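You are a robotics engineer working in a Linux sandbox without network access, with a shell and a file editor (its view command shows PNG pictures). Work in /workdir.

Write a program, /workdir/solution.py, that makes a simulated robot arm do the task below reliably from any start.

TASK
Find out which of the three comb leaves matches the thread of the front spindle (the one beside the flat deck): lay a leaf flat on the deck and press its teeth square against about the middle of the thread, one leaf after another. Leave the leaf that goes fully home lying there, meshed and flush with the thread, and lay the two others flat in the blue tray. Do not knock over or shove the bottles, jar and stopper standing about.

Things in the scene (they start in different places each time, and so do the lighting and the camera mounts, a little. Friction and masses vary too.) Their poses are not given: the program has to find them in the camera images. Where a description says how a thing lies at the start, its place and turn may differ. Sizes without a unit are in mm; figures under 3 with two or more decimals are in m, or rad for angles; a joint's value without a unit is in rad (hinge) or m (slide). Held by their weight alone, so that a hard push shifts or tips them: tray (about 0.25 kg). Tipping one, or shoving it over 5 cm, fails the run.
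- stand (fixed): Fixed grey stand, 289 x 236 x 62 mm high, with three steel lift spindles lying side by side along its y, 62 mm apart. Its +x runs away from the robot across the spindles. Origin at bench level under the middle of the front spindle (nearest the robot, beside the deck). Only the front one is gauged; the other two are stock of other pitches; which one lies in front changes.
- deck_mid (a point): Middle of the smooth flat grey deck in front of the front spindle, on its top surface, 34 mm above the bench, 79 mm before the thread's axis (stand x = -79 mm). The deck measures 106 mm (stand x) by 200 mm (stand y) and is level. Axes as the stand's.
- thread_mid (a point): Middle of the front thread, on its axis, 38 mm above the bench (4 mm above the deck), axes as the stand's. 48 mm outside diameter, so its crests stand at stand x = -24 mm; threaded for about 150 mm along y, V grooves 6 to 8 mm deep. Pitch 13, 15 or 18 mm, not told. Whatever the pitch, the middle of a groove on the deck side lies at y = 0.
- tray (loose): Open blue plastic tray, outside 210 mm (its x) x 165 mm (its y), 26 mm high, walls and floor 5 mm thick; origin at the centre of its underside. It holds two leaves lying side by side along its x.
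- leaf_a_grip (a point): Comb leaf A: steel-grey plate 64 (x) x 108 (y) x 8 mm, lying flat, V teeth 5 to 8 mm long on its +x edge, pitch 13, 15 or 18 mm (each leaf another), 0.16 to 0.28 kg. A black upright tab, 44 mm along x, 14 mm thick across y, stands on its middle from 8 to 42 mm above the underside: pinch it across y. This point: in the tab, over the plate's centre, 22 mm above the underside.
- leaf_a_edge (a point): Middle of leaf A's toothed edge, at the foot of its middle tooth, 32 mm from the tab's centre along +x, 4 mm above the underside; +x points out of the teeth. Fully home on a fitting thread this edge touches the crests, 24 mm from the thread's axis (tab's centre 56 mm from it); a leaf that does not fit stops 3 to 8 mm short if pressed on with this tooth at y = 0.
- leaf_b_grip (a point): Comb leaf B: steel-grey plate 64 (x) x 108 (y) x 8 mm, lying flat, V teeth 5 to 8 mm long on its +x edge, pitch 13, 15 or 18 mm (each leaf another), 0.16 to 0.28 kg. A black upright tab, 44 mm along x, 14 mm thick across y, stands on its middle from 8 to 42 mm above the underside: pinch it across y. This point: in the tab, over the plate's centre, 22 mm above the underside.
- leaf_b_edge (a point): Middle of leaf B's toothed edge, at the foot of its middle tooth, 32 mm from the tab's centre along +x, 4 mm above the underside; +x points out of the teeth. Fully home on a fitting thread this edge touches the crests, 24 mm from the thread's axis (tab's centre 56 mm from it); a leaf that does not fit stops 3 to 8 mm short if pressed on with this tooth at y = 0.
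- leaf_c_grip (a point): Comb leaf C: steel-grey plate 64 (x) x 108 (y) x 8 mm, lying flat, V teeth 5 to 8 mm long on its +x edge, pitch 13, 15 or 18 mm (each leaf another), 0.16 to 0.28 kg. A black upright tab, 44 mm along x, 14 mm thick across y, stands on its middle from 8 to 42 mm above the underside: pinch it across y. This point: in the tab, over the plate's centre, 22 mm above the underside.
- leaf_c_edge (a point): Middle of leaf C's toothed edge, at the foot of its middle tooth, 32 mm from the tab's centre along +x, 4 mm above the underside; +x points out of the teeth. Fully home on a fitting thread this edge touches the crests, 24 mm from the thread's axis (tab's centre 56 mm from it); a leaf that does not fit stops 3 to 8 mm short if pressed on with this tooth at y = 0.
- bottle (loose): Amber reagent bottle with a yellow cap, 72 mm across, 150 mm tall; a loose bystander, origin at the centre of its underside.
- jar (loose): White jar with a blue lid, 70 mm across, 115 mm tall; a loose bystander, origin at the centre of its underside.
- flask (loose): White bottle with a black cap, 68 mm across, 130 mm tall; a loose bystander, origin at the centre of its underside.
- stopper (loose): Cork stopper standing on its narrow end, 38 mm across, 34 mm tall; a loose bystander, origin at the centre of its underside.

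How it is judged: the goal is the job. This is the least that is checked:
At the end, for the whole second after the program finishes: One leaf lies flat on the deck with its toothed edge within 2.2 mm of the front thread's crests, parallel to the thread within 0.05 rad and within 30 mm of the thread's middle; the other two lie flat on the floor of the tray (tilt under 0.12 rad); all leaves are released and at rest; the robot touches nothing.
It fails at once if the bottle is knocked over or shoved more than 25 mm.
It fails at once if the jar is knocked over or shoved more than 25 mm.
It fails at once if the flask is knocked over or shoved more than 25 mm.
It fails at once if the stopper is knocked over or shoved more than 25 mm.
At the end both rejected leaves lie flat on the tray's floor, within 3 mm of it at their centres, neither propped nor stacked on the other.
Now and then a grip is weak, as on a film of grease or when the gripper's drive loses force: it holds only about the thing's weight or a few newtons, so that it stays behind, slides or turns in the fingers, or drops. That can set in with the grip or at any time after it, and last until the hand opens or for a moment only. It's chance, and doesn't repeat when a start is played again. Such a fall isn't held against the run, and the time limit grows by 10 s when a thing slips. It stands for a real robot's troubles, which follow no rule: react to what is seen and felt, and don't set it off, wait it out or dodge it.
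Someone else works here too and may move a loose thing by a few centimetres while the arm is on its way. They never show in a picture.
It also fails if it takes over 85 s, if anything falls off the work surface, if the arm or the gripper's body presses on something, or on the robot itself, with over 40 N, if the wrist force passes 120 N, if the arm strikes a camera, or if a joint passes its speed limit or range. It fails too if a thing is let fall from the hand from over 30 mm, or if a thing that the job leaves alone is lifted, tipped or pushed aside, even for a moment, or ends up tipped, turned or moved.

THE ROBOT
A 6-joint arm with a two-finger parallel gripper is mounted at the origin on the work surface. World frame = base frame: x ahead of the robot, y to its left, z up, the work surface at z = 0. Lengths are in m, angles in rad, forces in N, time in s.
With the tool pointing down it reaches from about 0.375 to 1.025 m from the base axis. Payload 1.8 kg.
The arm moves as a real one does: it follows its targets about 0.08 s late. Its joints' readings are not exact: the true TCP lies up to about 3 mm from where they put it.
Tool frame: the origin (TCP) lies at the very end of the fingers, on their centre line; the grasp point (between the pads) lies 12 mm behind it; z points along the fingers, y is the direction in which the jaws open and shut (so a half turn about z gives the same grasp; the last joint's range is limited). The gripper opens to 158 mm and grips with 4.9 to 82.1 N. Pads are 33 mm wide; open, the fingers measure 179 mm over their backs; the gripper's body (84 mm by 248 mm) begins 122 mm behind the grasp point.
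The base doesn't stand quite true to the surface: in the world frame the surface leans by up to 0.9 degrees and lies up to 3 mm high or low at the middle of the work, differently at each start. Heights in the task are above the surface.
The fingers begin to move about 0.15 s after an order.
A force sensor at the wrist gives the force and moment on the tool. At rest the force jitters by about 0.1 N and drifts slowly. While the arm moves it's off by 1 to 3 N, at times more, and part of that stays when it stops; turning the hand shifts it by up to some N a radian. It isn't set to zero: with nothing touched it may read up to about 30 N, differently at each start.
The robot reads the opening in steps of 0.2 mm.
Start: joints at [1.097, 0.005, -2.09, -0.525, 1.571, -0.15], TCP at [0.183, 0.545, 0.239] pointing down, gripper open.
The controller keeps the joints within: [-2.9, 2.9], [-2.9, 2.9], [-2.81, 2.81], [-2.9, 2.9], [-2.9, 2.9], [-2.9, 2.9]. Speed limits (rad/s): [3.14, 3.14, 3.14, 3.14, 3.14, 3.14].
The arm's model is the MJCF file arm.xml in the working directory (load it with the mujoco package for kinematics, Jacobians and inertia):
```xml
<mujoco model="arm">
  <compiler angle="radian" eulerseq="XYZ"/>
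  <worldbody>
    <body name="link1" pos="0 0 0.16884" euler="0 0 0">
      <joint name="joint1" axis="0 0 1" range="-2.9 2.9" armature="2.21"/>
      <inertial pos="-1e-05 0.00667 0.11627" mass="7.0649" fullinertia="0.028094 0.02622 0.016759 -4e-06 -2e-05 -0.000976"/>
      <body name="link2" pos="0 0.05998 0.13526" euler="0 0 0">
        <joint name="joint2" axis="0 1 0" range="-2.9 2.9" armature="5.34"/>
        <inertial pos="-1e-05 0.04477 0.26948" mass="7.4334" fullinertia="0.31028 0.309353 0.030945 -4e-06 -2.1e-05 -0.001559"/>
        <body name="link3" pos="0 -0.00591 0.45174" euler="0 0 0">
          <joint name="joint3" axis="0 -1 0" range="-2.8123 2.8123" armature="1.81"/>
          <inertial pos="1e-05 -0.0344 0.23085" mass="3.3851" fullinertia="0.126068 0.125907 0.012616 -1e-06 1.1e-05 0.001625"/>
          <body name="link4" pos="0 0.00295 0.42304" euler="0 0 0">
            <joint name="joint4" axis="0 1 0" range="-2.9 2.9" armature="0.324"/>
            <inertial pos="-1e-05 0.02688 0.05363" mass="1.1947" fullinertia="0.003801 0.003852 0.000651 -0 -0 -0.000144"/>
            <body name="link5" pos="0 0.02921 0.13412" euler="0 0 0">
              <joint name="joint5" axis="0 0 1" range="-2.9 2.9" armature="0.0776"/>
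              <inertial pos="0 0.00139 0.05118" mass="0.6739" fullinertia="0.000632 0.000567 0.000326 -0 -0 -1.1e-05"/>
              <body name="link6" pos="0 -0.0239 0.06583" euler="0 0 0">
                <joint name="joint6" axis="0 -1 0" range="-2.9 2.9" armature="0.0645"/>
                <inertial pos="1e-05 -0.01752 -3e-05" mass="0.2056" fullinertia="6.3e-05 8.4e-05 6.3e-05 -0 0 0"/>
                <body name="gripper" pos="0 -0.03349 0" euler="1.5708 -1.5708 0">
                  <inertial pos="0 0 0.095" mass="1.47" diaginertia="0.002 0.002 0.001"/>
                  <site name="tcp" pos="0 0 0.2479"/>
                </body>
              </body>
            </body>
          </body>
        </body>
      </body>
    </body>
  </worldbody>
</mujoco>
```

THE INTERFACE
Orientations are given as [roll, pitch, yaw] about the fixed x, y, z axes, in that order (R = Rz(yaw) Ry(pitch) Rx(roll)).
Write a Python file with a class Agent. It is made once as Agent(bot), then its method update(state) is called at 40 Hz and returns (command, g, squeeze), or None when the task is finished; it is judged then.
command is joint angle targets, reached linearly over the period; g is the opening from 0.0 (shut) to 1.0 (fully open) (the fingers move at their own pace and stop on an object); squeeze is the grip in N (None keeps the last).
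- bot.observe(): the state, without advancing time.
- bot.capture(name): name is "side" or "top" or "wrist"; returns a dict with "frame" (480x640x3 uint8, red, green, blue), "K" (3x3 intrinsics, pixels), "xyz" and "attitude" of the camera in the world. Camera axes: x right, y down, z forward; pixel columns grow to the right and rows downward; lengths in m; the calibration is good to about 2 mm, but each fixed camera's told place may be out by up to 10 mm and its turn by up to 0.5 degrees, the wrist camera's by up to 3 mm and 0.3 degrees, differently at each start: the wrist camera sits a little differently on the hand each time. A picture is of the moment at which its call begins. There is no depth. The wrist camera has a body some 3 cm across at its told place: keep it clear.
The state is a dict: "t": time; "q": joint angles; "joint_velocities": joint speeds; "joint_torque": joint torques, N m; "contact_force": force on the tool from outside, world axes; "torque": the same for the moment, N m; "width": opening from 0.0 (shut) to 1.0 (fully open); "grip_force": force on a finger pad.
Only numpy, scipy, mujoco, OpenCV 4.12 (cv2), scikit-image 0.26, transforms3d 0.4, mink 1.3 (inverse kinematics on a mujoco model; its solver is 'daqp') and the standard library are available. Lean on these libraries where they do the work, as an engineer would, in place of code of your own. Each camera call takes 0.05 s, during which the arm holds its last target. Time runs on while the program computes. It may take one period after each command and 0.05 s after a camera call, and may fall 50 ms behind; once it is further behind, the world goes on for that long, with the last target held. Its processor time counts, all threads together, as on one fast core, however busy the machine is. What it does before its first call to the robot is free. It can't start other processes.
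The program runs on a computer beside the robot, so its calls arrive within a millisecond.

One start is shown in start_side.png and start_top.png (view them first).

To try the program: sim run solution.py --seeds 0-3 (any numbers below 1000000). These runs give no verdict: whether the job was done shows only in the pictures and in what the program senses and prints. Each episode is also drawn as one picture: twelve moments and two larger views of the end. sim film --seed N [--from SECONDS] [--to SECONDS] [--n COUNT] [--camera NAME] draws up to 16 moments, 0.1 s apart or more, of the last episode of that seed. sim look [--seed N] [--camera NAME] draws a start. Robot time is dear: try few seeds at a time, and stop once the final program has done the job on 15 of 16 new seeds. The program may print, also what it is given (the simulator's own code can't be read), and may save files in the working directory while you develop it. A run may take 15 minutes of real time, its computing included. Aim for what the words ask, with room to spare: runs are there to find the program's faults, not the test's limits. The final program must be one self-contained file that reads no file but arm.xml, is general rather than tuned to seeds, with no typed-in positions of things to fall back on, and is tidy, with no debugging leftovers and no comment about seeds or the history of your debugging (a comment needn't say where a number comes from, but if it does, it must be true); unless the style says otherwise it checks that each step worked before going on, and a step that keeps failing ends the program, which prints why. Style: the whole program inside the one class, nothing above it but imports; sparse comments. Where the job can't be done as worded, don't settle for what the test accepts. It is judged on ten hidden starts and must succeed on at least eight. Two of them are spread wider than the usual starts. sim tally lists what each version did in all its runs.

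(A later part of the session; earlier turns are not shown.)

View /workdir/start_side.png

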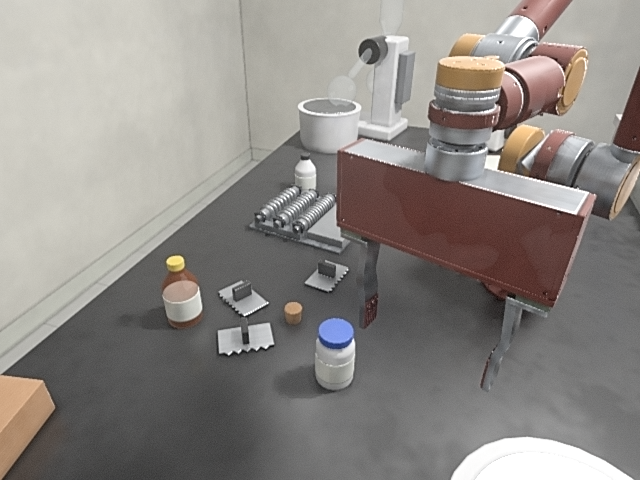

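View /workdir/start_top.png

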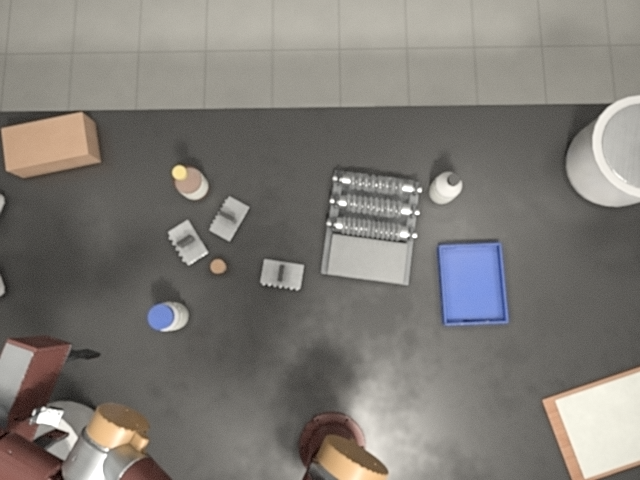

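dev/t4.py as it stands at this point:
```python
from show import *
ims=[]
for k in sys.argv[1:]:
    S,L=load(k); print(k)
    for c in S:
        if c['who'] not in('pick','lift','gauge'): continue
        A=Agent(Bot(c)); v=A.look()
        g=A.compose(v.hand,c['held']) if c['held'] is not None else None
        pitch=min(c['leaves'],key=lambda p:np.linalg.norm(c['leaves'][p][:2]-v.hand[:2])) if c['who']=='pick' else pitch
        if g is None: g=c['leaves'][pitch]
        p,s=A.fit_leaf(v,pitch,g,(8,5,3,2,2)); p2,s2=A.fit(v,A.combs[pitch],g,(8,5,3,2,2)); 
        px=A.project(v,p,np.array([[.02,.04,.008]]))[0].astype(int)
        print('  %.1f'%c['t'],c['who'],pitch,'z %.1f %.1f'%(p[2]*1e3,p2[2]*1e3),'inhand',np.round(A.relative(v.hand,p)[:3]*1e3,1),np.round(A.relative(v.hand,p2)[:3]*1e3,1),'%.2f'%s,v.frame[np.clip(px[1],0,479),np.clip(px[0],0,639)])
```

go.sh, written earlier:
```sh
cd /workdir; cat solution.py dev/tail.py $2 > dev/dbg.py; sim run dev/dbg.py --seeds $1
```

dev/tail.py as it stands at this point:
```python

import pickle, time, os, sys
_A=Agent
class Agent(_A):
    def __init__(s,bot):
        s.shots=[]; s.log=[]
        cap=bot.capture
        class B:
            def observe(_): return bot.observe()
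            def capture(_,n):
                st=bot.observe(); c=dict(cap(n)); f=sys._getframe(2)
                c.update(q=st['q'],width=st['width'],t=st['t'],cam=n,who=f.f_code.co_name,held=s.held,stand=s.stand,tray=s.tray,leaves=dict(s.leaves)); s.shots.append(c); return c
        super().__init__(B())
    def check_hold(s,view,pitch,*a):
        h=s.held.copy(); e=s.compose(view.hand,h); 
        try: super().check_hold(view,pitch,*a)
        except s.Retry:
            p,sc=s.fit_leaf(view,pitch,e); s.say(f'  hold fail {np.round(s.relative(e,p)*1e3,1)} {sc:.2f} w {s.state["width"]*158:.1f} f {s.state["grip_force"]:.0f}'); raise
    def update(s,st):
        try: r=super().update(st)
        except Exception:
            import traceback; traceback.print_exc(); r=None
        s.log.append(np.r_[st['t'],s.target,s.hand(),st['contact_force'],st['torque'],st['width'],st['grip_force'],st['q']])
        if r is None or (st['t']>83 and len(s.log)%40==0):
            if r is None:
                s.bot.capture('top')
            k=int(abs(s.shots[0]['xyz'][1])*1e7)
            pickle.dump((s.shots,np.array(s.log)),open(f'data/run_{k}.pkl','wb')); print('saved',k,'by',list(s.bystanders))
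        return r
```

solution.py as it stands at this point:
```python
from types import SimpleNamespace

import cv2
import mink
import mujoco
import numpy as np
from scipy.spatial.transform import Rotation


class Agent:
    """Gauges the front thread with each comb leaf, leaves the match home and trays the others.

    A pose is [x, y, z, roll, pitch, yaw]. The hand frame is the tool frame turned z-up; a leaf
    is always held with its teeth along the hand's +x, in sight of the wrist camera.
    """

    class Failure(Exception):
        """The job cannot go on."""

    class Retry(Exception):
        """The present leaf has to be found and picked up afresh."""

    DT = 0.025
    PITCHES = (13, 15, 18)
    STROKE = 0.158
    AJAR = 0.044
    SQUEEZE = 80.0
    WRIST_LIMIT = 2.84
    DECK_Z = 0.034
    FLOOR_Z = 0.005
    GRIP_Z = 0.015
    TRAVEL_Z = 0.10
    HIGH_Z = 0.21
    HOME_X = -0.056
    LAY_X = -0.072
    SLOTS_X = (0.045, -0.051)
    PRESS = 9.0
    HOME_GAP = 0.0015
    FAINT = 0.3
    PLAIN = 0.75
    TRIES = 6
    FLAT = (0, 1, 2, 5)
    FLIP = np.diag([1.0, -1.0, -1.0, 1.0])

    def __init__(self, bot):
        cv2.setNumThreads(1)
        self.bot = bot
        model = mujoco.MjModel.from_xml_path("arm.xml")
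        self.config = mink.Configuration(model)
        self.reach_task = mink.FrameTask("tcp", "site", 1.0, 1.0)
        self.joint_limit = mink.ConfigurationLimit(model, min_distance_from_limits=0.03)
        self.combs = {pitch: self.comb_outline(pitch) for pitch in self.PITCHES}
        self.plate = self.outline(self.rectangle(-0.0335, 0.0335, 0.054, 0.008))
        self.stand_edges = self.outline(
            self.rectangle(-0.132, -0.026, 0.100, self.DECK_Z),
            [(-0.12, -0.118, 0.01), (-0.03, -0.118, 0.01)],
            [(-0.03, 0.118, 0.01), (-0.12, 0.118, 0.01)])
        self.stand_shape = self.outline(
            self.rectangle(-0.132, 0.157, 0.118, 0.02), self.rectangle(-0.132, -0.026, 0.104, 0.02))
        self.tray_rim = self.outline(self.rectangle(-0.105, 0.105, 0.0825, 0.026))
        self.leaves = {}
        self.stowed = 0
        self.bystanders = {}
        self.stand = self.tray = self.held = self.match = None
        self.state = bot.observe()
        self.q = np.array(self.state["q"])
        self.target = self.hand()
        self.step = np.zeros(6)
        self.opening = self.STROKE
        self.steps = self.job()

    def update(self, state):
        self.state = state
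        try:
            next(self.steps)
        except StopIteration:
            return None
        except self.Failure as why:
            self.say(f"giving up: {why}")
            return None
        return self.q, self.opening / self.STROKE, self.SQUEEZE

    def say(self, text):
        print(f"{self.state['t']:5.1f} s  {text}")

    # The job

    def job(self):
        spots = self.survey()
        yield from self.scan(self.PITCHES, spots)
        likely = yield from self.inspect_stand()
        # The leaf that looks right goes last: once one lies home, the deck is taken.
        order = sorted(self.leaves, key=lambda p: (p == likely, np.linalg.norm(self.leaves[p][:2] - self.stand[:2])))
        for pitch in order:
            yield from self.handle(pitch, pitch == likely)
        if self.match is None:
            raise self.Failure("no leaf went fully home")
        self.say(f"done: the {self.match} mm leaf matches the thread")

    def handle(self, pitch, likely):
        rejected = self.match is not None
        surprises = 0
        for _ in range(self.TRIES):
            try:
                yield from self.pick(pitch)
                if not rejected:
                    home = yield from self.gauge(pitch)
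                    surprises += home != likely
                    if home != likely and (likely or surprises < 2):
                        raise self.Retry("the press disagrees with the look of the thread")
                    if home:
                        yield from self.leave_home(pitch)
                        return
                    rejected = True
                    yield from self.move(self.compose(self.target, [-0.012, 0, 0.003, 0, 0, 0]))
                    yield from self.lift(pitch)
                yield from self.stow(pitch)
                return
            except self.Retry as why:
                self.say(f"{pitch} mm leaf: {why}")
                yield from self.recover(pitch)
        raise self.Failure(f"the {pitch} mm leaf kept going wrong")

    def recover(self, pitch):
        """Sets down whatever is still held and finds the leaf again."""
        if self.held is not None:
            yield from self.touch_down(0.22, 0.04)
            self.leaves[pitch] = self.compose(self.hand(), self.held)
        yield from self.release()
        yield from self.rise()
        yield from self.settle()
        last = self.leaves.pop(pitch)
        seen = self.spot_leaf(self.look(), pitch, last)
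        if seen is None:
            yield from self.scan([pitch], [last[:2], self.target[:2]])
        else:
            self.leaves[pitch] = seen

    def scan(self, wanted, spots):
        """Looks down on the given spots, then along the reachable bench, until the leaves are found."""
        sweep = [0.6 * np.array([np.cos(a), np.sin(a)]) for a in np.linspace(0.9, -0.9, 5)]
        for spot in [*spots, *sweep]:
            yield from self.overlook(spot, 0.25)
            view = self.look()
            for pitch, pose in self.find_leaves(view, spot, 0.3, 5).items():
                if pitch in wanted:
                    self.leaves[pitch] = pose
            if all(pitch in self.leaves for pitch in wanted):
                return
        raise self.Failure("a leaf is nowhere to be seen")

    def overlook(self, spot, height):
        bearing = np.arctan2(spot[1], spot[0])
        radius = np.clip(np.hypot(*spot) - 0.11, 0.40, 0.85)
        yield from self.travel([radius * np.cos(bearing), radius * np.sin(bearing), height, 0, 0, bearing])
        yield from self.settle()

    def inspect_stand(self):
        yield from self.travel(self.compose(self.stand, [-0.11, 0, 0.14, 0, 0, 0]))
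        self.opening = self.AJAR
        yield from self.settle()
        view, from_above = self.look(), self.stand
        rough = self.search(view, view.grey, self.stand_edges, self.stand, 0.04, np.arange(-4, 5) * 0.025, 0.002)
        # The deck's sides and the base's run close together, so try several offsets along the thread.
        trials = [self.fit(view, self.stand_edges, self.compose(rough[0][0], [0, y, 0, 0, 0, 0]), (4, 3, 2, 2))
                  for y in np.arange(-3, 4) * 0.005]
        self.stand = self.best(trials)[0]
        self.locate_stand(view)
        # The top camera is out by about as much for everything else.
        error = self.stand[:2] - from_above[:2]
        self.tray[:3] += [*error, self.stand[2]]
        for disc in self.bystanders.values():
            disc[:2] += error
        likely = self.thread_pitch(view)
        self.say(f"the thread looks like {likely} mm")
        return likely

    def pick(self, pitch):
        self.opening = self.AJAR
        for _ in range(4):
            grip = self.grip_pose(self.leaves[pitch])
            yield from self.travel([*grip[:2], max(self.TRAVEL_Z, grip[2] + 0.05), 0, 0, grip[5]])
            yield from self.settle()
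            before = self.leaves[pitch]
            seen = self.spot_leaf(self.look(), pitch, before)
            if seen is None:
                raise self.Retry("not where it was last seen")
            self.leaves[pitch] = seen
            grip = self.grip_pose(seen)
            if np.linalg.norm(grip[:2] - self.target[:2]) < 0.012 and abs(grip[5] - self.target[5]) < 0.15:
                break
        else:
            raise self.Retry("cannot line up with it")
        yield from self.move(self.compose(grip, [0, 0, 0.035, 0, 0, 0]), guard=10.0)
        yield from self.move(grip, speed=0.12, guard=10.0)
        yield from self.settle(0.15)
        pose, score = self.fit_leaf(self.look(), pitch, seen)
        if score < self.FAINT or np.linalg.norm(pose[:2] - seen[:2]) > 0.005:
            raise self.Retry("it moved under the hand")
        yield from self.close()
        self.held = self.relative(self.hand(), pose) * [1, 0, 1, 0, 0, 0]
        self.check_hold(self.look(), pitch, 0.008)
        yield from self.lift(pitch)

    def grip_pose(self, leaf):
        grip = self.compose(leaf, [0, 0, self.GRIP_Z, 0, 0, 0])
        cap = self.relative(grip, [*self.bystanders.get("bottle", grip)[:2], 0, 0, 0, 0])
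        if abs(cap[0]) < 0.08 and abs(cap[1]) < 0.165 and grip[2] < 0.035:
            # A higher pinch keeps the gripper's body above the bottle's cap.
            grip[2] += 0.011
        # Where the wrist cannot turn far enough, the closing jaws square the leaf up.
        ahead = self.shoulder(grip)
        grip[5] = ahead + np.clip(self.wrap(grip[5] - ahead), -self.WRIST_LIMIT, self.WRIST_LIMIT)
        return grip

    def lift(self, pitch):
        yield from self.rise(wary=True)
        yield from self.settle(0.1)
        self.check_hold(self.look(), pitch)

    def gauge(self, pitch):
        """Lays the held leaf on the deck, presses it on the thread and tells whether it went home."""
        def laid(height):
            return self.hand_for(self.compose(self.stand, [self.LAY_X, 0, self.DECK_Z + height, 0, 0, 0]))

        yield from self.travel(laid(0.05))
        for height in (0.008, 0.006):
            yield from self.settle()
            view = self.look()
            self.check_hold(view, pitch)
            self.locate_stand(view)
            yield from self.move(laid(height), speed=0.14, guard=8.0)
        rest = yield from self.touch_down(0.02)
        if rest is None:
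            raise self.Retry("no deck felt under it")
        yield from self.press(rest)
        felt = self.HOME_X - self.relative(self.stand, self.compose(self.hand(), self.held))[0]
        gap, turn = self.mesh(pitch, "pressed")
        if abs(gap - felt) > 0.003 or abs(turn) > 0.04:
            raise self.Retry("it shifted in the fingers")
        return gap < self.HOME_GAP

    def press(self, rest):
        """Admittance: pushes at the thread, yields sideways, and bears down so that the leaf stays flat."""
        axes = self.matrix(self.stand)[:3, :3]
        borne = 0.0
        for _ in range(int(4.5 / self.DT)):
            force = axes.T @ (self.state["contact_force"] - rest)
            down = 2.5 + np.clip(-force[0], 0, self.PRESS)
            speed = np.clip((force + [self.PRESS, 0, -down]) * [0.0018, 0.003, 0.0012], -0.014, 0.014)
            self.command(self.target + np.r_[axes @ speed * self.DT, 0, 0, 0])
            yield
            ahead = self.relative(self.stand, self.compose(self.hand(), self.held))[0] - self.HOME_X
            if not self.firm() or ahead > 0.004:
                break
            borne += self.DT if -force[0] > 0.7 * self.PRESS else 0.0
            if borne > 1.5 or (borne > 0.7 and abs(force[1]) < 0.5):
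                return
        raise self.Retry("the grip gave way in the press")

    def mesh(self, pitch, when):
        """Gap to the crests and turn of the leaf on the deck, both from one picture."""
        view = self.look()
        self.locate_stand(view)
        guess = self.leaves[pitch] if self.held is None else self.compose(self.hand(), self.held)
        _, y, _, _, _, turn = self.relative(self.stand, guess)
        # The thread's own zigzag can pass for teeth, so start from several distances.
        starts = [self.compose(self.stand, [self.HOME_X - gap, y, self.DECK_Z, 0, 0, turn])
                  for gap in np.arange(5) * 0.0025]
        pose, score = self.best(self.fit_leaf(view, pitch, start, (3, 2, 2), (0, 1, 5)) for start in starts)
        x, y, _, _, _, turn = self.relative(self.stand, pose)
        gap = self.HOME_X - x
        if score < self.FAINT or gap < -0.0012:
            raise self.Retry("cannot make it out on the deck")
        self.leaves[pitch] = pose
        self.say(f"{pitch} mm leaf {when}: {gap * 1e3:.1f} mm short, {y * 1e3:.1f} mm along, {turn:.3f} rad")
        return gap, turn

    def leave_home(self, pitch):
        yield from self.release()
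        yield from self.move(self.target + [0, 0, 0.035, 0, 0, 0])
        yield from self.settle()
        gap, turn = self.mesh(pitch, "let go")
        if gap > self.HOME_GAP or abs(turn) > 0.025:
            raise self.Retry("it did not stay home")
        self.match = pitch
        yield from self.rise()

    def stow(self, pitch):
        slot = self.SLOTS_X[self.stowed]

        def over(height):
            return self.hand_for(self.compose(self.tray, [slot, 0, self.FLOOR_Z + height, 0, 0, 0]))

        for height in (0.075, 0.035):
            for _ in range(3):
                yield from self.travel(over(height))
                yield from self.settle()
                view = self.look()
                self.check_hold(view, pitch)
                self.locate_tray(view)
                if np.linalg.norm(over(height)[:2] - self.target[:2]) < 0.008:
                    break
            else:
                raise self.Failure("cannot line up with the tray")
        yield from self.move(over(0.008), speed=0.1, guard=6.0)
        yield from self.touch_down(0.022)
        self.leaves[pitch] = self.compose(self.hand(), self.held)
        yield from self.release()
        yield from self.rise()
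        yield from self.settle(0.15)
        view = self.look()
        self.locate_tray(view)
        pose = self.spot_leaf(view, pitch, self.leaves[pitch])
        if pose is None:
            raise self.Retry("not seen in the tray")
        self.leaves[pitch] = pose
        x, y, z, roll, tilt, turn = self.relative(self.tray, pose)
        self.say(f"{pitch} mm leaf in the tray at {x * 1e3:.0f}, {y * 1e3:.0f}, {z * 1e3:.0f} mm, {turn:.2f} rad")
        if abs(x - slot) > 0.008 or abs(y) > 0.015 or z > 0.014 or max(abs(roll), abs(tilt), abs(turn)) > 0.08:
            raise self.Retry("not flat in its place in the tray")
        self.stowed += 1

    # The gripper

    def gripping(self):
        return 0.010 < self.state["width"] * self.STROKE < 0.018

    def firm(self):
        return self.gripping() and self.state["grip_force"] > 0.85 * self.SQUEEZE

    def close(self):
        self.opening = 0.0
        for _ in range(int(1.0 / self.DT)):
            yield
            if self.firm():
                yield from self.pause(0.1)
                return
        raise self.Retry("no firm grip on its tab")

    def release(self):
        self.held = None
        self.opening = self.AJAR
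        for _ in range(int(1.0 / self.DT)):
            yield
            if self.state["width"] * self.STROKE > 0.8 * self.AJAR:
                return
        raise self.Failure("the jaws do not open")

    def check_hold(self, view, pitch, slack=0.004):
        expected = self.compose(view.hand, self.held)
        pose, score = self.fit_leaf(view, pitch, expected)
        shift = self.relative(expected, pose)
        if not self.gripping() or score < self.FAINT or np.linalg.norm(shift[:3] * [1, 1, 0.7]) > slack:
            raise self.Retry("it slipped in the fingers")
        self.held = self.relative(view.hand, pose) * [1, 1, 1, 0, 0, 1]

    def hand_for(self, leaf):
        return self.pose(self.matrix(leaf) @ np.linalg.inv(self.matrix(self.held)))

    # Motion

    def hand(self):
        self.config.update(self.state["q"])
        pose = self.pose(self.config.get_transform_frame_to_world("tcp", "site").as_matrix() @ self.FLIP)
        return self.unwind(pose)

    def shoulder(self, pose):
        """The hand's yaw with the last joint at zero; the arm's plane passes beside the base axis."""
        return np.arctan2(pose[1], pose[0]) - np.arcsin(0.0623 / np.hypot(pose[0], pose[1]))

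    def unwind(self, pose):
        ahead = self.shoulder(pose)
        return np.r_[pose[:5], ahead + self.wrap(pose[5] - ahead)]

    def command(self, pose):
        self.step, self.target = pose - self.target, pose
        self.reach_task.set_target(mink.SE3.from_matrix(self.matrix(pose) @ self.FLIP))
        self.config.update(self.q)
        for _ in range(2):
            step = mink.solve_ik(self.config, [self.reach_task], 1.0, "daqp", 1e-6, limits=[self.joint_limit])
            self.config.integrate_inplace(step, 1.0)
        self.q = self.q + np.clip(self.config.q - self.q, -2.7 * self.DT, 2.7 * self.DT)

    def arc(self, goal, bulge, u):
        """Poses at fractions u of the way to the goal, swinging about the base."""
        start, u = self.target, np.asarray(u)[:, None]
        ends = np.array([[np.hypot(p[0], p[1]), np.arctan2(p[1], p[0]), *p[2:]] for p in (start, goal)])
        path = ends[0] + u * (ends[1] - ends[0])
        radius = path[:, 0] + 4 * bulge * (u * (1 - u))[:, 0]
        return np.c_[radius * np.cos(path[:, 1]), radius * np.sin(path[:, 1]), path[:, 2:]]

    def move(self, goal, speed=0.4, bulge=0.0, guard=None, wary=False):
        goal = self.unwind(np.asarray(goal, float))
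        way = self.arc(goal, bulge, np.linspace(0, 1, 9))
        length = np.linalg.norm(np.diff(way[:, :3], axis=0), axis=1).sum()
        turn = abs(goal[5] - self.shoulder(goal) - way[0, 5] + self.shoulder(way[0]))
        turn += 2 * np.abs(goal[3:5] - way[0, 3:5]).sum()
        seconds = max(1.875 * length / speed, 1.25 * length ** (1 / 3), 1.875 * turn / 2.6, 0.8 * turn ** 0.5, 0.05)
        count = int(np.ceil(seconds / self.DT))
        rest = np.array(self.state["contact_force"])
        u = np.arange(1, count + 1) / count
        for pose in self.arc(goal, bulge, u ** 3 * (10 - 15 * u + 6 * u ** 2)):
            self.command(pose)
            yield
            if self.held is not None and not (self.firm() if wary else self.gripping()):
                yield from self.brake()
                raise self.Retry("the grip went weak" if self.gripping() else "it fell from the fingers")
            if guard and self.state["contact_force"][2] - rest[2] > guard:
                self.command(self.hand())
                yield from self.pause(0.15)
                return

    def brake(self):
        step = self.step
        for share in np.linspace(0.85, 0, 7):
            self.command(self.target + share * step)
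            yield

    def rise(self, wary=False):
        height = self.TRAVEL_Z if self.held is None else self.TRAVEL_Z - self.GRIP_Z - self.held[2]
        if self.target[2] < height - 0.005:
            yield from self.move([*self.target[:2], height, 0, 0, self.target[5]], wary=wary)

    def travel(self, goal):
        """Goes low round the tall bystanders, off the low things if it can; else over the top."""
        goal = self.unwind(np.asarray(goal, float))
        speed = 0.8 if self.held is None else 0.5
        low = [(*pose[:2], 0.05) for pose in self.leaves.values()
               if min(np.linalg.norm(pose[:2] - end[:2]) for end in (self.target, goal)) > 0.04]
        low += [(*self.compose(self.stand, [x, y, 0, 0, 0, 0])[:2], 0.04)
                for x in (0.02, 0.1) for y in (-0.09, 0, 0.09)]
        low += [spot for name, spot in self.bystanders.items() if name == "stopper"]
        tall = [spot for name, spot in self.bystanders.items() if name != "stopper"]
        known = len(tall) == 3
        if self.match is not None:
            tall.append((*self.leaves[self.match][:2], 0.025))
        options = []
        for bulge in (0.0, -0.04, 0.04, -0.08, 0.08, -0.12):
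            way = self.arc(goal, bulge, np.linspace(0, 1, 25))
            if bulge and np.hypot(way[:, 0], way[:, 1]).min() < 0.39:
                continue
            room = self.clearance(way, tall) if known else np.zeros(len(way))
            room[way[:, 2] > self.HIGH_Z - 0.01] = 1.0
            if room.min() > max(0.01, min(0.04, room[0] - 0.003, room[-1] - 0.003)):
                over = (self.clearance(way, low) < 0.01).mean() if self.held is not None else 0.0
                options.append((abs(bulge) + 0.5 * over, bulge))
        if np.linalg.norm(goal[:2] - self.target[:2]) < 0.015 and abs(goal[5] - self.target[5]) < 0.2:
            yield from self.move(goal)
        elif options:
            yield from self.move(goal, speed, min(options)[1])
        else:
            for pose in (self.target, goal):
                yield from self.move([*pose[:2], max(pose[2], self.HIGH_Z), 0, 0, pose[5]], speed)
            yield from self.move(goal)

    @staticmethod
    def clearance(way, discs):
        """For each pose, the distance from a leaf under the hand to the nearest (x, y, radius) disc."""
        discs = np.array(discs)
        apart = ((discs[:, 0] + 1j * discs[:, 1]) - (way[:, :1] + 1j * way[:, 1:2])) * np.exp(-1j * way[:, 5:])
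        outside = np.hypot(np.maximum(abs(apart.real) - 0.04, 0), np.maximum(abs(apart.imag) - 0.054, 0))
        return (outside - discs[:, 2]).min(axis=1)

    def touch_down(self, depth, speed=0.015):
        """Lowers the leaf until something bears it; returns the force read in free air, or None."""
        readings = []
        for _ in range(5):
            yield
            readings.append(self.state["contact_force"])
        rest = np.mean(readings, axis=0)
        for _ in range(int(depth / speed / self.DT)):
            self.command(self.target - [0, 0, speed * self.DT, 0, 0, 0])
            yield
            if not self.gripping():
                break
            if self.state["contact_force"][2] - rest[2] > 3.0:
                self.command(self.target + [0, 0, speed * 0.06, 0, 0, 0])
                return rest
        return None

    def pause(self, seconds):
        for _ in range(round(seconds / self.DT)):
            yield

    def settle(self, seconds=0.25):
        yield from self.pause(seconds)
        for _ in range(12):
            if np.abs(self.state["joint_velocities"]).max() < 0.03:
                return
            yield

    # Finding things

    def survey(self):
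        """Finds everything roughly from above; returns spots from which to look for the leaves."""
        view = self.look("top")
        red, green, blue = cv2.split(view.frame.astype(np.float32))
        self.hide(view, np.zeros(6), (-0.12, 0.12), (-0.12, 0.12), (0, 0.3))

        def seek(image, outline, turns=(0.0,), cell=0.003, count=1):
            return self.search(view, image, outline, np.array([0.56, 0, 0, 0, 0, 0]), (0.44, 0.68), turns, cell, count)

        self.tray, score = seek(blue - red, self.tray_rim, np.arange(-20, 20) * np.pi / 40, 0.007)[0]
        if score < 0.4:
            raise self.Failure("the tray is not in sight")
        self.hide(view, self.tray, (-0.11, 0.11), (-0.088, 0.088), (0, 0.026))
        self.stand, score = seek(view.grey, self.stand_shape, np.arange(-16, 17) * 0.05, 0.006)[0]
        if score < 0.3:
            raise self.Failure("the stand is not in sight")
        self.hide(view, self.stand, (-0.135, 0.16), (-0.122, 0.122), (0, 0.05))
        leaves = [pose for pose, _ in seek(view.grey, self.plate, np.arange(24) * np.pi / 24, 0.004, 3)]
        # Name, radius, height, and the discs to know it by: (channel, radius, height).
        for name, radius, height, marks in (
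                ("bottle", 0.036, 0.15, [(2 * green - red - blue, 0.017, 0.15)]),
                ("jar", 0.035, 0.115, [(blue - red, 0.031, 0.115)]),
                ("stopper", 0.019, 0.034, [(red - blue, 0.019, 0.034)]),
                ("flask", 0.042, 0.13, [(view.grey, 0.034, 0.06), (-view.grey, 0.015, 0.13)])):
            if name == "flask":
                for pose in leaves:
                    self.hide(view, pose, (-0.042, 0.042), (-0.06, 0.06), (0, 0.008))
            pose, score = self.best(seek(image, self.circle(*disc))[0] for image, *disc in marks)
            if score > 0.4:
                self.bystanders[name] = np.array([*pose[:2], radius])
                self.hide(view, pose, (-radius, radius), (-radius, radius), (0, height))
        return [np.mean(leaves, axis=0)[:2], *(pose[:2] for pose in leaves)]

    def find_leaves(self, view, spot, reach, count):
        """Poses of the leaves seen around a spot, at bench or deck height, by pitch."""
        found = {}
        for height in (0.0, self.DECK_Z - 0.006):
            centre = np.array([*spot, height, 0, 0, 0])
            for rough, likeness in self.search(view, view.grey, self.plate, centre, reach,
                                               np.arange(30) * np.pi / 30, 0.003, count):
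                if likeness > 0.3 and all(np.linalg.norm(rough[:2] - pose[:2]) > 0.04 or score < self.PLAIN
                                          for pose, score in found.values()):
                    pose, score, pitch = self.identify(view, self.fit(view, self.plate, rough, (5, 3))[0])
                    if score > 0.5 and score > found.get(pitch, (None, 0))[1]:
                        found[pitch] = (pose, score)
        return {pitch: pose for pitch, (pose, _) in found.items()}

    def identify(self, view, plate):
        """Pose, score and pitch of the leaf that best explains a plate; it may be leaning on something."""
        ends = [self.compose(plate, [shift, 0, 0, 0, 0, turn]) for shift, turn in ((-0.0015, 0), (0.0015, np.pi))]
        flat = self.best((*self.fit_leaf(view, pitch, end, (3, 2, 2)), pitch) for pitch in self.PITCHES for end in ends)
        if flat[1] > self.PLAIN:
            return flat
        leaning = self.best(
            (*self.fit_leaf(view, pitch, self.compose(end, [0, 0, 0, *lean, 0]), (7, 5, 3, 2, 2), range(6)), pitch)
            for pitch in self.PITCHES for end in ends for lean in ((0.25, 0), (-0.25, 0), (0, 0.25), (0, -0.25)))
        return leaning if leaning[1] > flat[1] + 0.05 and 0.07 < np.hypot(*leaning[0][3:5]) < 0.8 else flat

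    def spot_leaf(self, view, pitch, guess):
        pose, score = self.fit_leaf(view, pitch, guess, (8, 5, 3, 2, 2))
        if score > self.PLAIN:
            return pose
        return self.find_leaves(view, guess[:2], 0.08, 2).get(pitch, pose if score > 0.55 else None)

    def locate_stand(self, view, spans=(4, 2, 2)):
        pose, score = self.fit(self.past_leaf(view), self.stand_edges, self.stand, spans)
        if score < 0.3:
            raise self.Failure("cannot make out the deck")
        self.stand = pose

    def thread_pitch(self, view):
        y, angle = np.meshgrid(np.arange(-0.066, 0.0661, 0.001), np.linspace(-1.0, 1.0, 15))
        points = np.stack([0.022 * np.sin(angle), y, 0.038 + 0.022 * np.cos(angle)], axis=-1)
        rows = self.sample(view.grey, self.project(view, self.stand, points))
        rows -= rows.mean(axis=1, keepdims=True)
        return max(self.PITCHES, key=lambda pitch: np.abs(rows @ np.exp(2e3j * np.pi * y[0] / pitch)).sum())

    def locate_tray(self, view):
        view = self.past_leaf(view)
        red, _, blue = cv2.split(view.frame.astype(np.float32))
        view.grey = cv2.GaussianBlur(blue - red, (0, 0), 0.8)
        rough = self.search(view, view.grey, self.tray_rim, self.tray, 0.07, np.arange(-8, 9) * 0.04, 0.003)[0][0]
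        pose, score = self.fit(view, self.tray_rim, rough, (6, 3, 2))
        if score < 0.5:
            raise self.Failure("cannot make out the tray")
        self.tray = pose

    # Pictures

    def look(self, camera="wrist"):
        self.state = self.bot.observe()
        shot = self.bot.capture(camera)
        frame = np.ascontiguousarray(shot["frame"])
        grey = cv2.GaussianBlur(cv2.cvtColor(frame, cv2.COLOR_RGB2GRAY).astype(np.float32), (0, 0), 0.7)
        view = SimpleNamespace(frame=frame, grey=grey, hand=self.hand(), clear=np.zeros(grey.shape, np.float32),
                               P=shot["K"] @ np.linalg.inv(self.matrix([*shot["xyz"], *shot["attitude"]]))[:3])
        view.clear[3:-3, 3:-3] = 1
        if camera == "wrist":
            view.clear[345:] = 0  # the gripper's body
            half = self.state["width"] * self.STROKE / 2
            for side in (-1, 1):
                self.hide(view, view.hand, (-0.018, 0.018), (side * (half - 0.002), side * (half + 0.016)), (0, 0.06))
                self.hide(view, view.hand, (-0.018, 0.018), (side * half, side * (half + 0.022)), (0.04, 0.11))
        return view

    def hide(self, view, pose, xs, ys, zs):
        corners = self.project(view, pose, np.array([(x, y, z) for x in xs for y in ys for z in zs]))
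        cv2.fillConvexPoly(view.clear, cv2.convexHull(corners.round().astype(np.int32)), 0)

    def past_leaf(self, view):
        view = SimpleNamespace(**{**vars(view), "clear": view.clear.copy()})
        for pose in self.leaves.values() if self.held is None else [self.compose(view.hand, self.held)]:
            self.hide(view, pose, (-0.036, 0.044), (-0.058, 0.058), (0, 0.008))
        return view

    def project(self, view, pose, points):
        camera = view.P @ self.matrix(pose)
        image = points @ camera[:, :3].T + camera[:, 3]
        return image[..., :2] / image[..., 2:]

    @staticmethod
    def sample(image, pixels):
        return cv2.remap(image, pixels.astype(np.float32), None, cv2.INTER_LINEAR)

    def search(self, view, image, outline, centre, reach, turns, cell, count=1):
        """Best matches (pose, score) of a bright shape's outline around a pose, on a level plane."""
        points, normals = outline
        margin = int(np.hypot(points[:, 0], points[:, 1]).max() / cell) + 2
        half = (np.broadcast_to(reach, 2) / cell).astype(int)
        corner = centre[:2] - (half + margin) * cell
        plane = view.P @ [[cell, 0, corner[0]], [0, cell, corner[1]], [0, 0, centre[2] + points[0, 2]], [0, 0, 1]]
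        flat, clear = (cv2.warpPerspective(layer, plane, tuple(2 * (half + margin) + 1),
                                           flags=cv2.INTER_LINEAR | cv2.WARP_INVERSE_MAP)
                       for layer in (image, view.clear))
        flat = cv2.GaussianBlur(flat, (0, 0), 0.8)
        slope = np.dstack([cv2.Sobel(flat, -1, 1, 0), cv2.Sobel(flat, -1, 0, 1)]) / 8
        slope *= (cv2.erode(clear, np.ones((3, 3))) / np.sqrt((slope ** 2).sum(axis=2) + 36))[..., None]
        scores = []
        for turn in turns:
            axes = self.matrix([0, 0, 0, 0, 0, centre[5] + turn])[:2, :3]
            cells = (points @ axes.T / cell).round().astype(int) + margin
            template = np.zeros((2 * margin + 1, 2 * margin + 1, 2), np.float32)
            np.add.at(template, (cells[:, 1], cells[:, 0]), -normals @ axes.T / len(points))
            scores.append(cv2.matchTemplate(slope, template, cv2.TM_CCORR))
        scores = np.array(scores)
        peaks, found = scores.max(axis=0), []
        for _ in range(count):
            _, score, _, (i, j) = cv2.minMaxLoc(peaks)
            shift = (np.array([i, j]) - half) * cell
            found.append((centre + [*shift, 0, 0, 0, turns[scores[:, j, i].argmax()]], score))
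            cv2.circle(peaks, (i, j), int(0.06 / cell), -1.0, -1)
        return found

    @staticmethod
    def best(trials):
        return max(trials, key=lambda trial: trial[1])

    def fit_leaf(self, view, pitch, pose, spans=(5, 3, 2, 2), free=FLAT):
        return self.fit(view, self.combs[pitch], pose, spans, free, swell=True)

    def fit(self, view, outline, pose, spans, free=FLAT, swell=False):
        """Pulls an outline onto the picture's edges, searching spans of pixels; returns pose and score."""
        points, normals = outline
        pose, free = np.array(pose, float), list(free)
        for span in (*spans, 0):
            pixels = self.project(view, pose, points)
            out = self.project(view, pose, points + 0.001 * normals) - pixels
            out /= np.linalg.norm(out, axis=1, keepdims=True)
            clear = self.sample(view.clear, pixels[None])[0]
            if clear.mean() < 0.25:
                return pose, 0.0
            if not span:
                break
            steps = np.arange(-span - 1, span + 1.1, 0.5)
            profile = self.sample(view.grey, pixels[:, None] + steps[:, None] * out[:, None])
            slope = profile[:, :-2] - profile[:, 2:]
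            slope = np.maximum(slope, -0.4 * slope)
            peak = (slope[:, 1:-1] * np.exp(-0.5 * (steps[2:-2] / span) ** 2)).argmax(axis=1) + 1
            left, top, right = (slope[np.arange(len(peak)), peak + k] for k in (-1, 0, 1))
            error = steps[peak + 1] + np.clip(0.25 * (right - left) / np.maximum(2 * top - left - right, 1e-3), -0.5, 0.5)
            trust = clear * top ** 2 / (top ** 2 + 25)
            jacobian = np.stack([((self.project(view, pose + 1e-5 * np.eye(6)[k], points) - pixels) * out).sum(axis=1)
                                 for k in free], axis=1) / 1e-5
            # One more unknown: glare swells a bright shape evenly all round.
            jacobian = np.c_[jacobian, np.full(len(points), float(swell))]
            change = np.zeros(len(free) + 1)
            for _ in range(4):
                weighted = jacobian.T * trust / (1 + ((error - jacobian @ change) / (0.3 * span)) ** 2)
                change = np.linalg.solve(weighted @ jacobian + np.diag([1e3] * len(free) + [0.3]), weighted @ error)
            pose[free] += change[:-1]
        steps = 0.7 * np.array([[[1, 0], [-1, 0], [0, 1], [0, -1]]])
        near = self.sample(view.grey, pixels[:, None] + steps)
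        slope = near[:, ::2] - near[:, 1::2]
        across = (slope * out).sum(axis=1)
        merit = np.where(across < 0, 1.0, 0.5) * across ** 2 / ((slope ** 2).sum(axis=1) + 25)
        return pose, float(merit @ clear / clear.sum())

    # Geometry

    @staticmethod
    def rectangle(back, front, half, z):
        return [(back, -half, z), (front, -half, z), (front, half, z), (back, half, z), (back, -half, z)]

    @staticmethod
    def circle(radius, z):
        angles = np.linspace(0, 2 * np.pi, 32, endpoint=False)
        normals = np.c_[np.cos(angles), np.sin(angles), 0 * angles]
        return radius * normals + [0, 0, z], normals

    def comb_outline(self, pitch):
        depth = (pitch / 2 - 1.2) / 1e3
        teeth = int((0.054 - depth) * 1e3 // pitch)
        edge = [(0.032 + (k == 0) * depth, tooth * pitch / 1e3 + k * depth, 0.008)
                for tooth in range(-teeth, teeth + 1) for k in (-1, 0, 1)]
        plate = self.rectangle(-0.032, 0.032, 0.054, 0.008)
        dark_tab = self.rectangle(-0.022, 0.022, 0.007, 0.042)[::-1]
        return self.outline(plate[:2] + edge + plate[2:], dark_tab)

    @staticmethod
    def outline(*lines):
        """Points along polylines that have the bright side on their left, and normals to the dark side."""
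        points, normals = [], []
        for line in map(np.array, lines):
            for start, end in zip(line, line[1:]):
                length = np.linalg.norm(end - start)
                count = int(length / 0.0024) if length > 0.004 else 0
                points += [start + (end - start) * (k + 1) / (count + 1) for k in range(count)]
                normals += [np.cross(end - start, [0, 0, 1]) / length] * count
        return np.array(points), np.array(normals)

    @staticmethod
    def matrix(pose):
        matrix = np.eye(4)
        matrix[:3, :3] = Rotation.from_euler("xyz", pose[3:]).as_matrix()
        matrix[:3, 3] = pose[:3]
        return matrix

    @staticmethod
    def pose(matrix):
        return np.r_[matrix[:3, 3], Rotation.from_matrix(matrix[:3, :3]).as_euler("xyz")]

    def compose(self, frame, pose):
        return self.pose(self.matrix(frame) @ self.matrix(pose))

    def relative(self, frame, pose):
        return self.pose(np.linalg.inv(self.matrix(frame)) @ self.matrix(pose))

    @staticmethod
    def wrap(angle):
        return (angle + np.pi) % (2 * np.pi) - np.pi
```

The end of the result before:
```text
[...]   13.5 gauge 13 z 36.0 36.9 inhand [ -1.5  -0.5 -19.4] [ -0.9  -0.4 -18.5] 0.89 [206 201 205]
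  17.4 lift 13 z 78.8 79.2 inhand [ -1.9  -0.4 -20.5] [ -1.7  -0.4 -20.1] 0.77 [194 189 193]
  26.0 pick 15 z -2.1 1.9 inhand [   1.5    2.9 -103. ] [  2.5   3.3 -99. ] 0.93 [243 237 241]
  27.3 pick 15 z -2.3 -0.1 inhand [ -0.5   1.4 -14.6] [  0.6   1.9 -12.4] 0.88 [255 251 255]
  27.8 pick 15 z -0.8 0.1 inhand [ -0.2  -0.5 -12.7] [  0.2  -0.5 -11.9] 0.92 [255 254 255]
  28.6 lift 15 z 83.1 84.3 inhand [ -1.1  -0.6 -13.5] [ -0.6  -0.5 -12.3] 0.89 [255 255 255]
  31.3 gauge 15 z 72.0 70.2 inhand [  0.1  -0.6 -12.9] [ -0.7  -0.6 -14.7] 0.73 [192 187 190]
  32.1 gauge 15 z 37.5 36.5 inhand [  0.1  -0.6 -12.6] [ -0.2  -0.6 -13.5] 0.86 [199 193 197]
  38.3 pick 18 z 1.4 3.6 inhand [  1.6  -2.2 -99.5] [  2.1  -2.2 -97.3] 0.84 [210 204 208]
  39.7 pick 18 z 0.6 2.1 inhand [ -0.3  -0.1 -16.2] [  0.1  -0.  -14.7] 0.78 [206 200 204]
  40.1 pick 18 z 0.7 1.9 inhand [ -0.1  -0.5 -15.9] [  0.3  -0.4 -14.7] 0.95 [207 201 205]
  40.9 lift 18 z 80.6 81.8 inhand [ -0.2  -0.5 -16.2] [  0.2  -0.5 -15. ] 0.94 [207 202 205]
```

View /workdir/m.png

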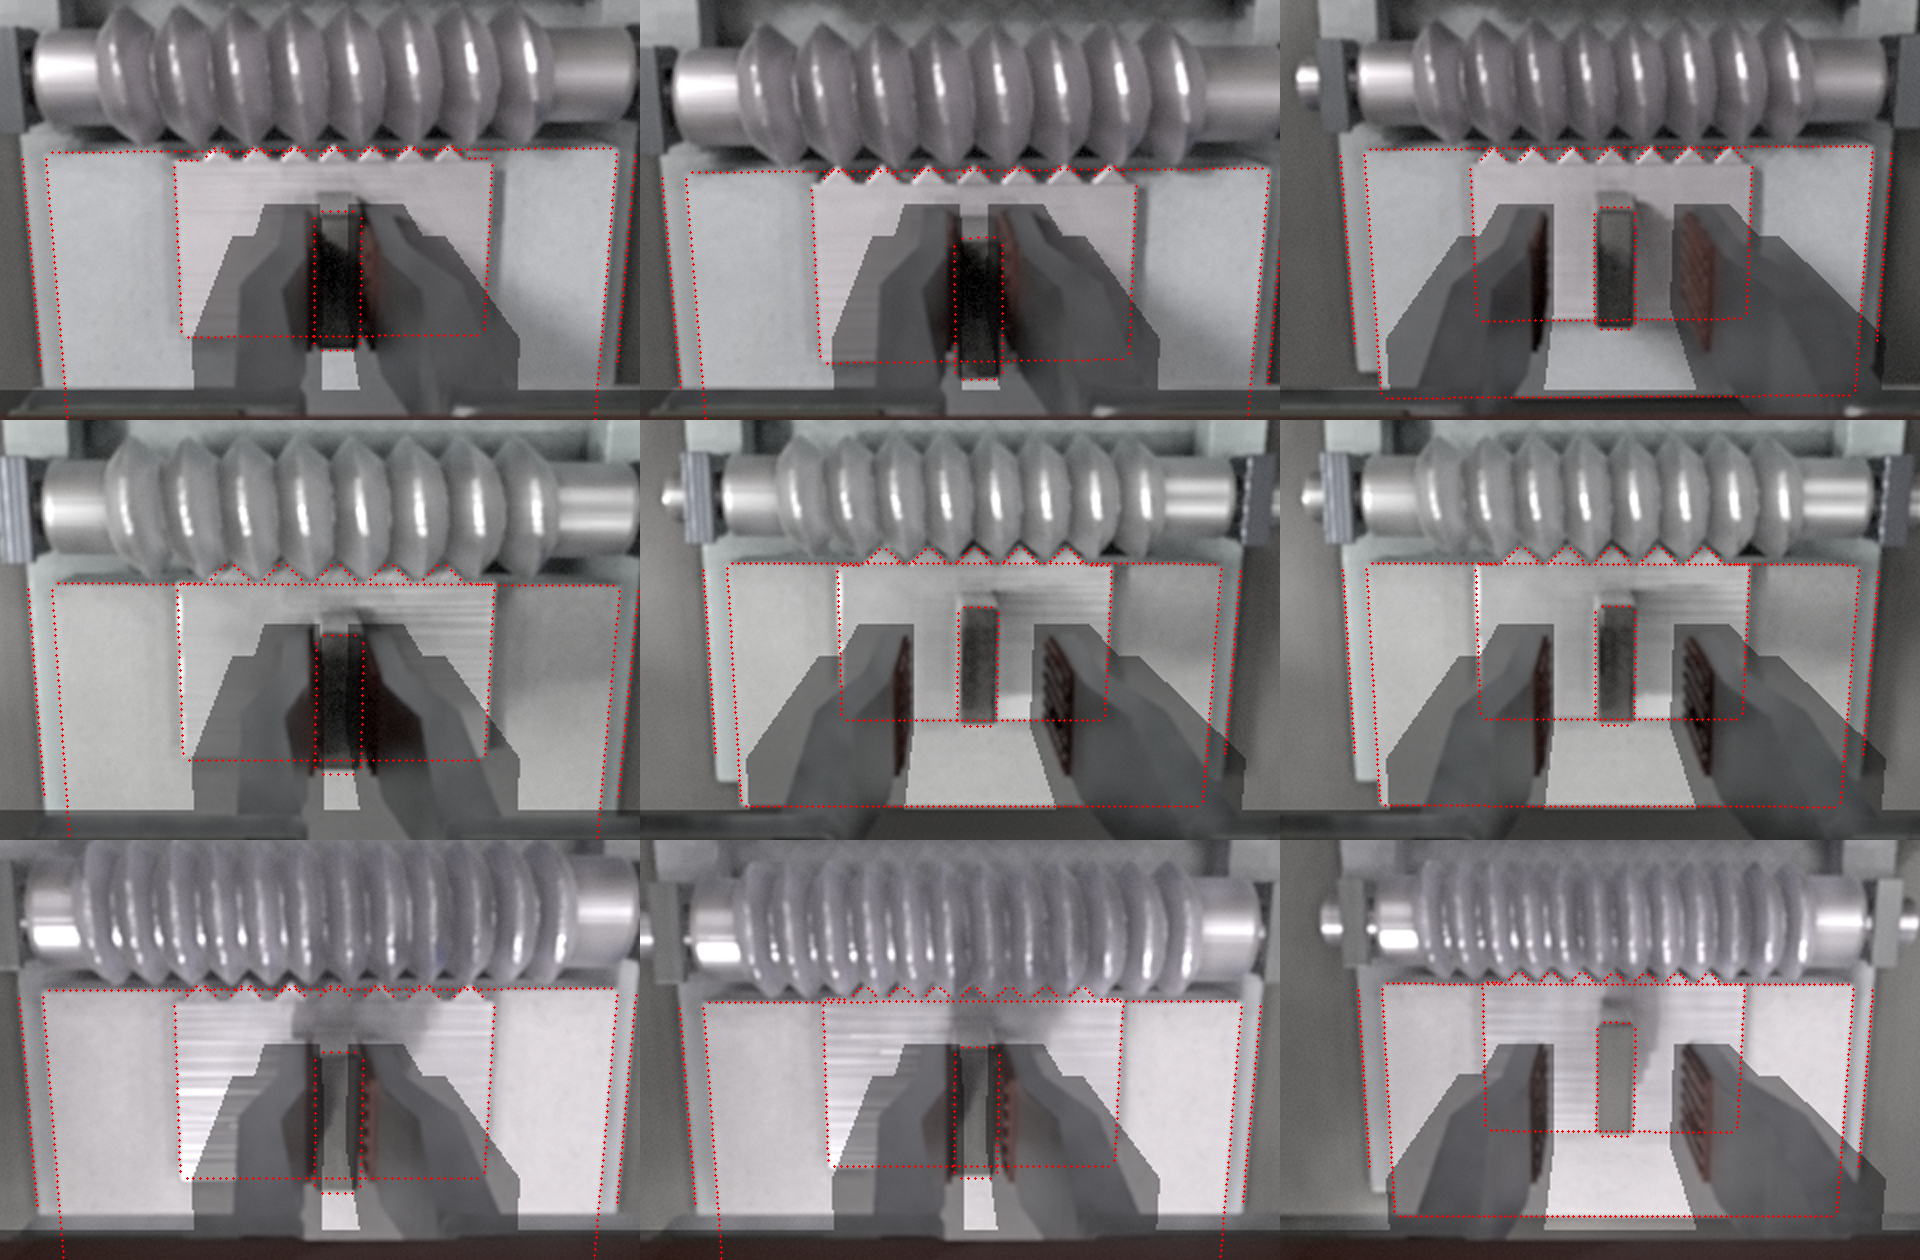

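```bash
cd /workdir; cat > dev/ed.py <<'E'
s=open('/workdir/solution.py').read()
def rep(a,b):
    global s
    assert s.count(a)==1,(s.count(a),a)
    s=s.replace(a,b)
def between(a,b,new):
    global s
    i=s.index(a); j=s.index(b,i); s=s[:i]+new+s[j:]
def save(): open('/workdir/solution.py','w').write(s)
E
python - <<'E'
import sys; sys.path.insert(0,'dev')
from ed import *
rep("np.c_[jacobian, np.full(len(points), float(swell))]","np.c_[jacobian, swell & (points[:, 2] < 0.02)]")
rep("glare swells a bright shape evenly all round","glare swells a leaf's bright plate evenly all round")
between('    def check_hold(','    def hand_for(','''    def check_hold(self, view, pitch, pixels=4.0):
        """Checks that the leaf still sits in the hand as it did; returns how it is seen to sit."""
        expected = self.compose(view.hand, self.held)
        pose, score = self.fit_leaf(view, pitch, expected)
        shift = np.linalg.norm(self.project(view, pose, np.zeros(3)) - self.project(view, expected, np.zeros(3)))
        if not self.gripping() or score < self.FAINT or shift > pixels or abs(pose[2] - expected[2]) > 0.007:
            raise self.Retry("it slipped in the fingers")
        return self.relative(view.hand, pose) * [1, 1, 1, 0, 0, 1]

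''')
rep("        self.check_hold(self.look(), pitch, 0.008)\n","        self.held = self.check_hold(self.look(), pitch, pixels=10.0)\n")
save()
E
python dev/t4.py 381183 212652 | cut -c1-100 | grep -v ' pick'
sed -i 's/def check_hold(s,view,pitch,\*a):/def check_hold(s,view,pitch,**a):/; s/try: super().check_hold(view,pitch,\*a)/try: return super().check_hold(view,pitch,**a)/' dev/tail.py
bash dev/go.sh 2-3;  bash dev/go.sh 5-6
```

```text
381183
  6.5 lift 18 z 82.0 81.9 inhand [ -0.7  -0.3 -15.1] [ -0.7  -0.4 -15.2] 0.88 [202 197 203]
  8.0 gauge 18 z 72.7 71.0 inhand [ -0.5  -0.5 -17.2] [ -1.1  -0.5 -18.9] 0.64 [200 195 200]
  8.8 gauge 18 z 40.7 40.1 inhand [ -0.5  -0.5 -16.9] [ -0.8  -0.5 -17.5] 0.86 [201 196 202]
  12.8 lift 18 z 82.9 79.7 inhand [ -0.4  -0.6 -16.3] [ -1.2  -0.5 -19.5] 0.58 [201 197 202]
  22.0 lift 15 z 82.0 82.1 inhand [ -0.9  -0.4 -15. ] [ -0.8  -0.4 -14.9] 0.84 [203 198 204]
  23.9 gauge 15 z 71.9 71.7 inhand [ -1.   -0.6 -16.7] [ -1.1  -0.6 -16.9] 0.67 [214 209 215]
  24.7 gauge 15 z 40.4 40.1 inhand [ -0.6  -0.5 -16.1] [ -0.8  -0.5 -16.5] 0.89 [213 208 214]
  28.6 lift 15 z 82.5 82.1 inhand [ -1.1  -0.6 -16.6] [ -1.2  -0.6 -16.9] 0.60 [215 209 216]
  38.6 lift 13 z 66.4 68.5 inhand [ -2.3  -0.5 -30.1] [ -1.4  -0.4 -28. ] 0.90 [149 145 149]
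  41.0 gauge 13 z 70.0 71.0 inhand [ -2.8  -0.5 -33. ] [ -2.4  -0.5 -32. ] 0.68 [188 183 190]
  41.8 gauge 13 z 40.2 40.9 inhand [ -2.4  -0.4 -32.4] [ -2.2  -0.4 -31.7] 0.88 [190 185 191]
212652
  10.7 lift 13 z 80.3 81.4 inhand [ -0.9  -0.2 -17.2] [ -0.4  -0.1 -16.1] 0.93 [198 193 196]
  12.7 gauge 13 z 70.1 69.3 inhand [ -1.2  -0.3 -19.1] [ -1.6  -0.4 -19.9] 0.80 [198 193 197]
  13.5 gauge 13 z 37.4 36.9 inhand [ -0.7  -0.4 -18. ] [ -0.9  -0.4 -18.5] 0.89 [206 200 204]
  17.4 lift 13 z 78.9 79.2 inhand [ -1.8  -0.4 -20.3] [ -1.7  -0.4 -20.1] 0.77 [194 189 193]
  28.6 lift 15 z 83.1 84.3 inhand [ -1.2  -0.6 -13.5] [ -0.6  -0.5 -12.3] 0.88 [255 255 255]
  31.3 gauge 15 z 73.2 70.2 inhand [  0.6  -0.5 -11.7] [ -0.7  -0.6 -14.7] 0.65 [194 188 192]
  32.1 gauge 15 z 38.3 36.5 inhand [  0.5  -0.6 -11.8] [ -0.2  -0.6 -13.5] 0.84 [199 194 197]
  40.9 lift 18 z 81.0 81.8 inhand [ -0.1  -0.5 -15.8] [  0.2  -0.5 -15. ] 0.94 [207 202 205]
seed 2: ran (58.44 s, 1.57 s of it while the program computed)
  peaks (forces smoothed over 0.04 s; joint_speed as a share of its limit): {'wrist_N': 33.7, 'joint_speed': 0.82}; upsets: ['leaf_a was moved 19 mm at 20.6 s']
  printed:
      3.2 s  the thread looks like 18 mm
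     14.1 s  15 mm leaf pressed: 5.2 mm short, -0.5 mm along, -0.005 rad
     19.4 s  15 mm leaf in the tray at 46, -1, 6 mm, 0.00 rad
     30.9 s  13 mm leaf pressed: 4.0 mm short, -1.4 mm along, -0.005 rad
     36.6 s  13 mm leaf in the tray at -50, -1, 7 mm, 0.00 rad
     46.5 s  18 mm leaf: the grip gave way in the press
     55.7 s  18 mm leaf pressed: -0.0 mm short, 0.6 mm along, 0.002 rad
     56.7 s  18 mm leaf let go: -0.2 mm short, 0.4 mm along, 0.003 rad
     57.1 s  done: the 18 mm leaf matches the thread
    saved 304025 by ['bottle', 'jar', 'stopper', 'flask']
seed 3: ran (47.67 s, 0.59 s of it while the program computed)
  peaks (forces smoothed over 0.04 s; joint_speed as a share of its limit): {'wrist_N': 15.5, 'joint_speed': 0.72}; upsets: ['leaf_a was moved 25 mm at 0.8 s']
  printed:
      3.1 s  the thread looks like 18 mm
     12.3 s  13 mm leaf pressed: 4.1 mm short, -1.2 mm along, 0.004 rad
     17.8 s  13 mm leaf in the tray at 47, -0, 6 mm, 0.00 rad
     30.1 s  15 mm leaf pressed: 4.4 mm short, 1.2 mm along, 0.007 rad
     35.7 s  15 mm leaf in the tray at -49, -1, 5 mm, 0.01 rad
     44.9 s  18 mm leaf pressed: 0.2 mm short, 0.6 mm along, -0.003 rad
     45.9 s  18 mm leaf let go: 0.1 mm short, 0.6 mm along, -0.004 rad
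     46.3 s  done: the 18 mm leaf matches the thread
    saved 212652 by ['bottle', 'jar', 'stopper', 'flask']
seed 2 drawn, picture: /workdir/pics/film_12_2.png
seed 3 drawn, picture: /workdir/pics/film_12_3.png
2 run
seed 5: ran (53.91 s, 0.73 s of it while the program computed)
  peaks (forces smoothed over 0.04 s; joint_speed as a share of its limit): {'wrist_N': 14.47, 'joint_speed': 0.81}
  printed:
      3.1 s  the thread looks like 15 mm
      6.9 s  13 mm leaf: the grip went weak
     11.2 s  13 mm leaf: the grip went weak
     21.4 s  13 mm leaf pressed: 4.2 mm short, -0.7 mm along, 0.005 rad
     27.4 s  13 mm leaf in the tray at 46, -0, 5 mm, 0.01 rad
     36.7 s  18 mm leaf pressed: 7.1 mm short, -1.8 mm along, -0.005 rad
     42.2 s  18 mm leaf in the tray at -50, -1, 7 mm, 0.00 rad
     51.2 s  15 mm leaf pressed: 1.3 mm short, 0.6 mm along, -0.004 rad
     52.2 s  15 mm leaf let go: 0.3 mm short, -0.1 mm along, 0.015 rad
     52.6 s  done: the 15 mm leaf matches the thread
    saved 231272 by ['bottle', 'jar', 'stopper', 'flask']
seed 6: ran (50.01 s, 0.68 s of it while the program computed)
  peaks (forces smoothed over 0.04 s; joint_speed as a share of its limit): {'wrist_N': 13.46, 'joint_speed': 0.84}
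  printed:
      3.1 s  the thread looks like 18 mm
     12.6 s  13 mm leaf pressed: 4.1 mm short, -0.8 mm along, -0.006 rad
     18.2 s  13 mm leaf in the tray at 46, -1, 3 mm, -0.00 rad
     22.3 s  15 mm leaf: the grip went weak
     32.0 s  15 mm leaf pressed: 4.8 mm short, -1.4 mm along, -0.002 rad
     37.8 s  15 mm leaf in the tray at -52, -1, 2 mm, -0.00 rad
     47.3 s  18 mm leaf pressed: -0.2 mm short, 0.8 mm along, -0.005 rad
     48.3 s  18 mm leaf let go: 0.5 mm short, 0.9 mm along, -0.003 rad
     48.7 s  done: the 18 mm leaf matches the thread
    saved 104111 by ['bottle', 'jar', 'stopper', 'flask']
seed 5 drawn, picture: /workdir/pics/film_14_5.png
seed 6 drawn, picture: /workdir/pics/film_14_6.png
2 run
```

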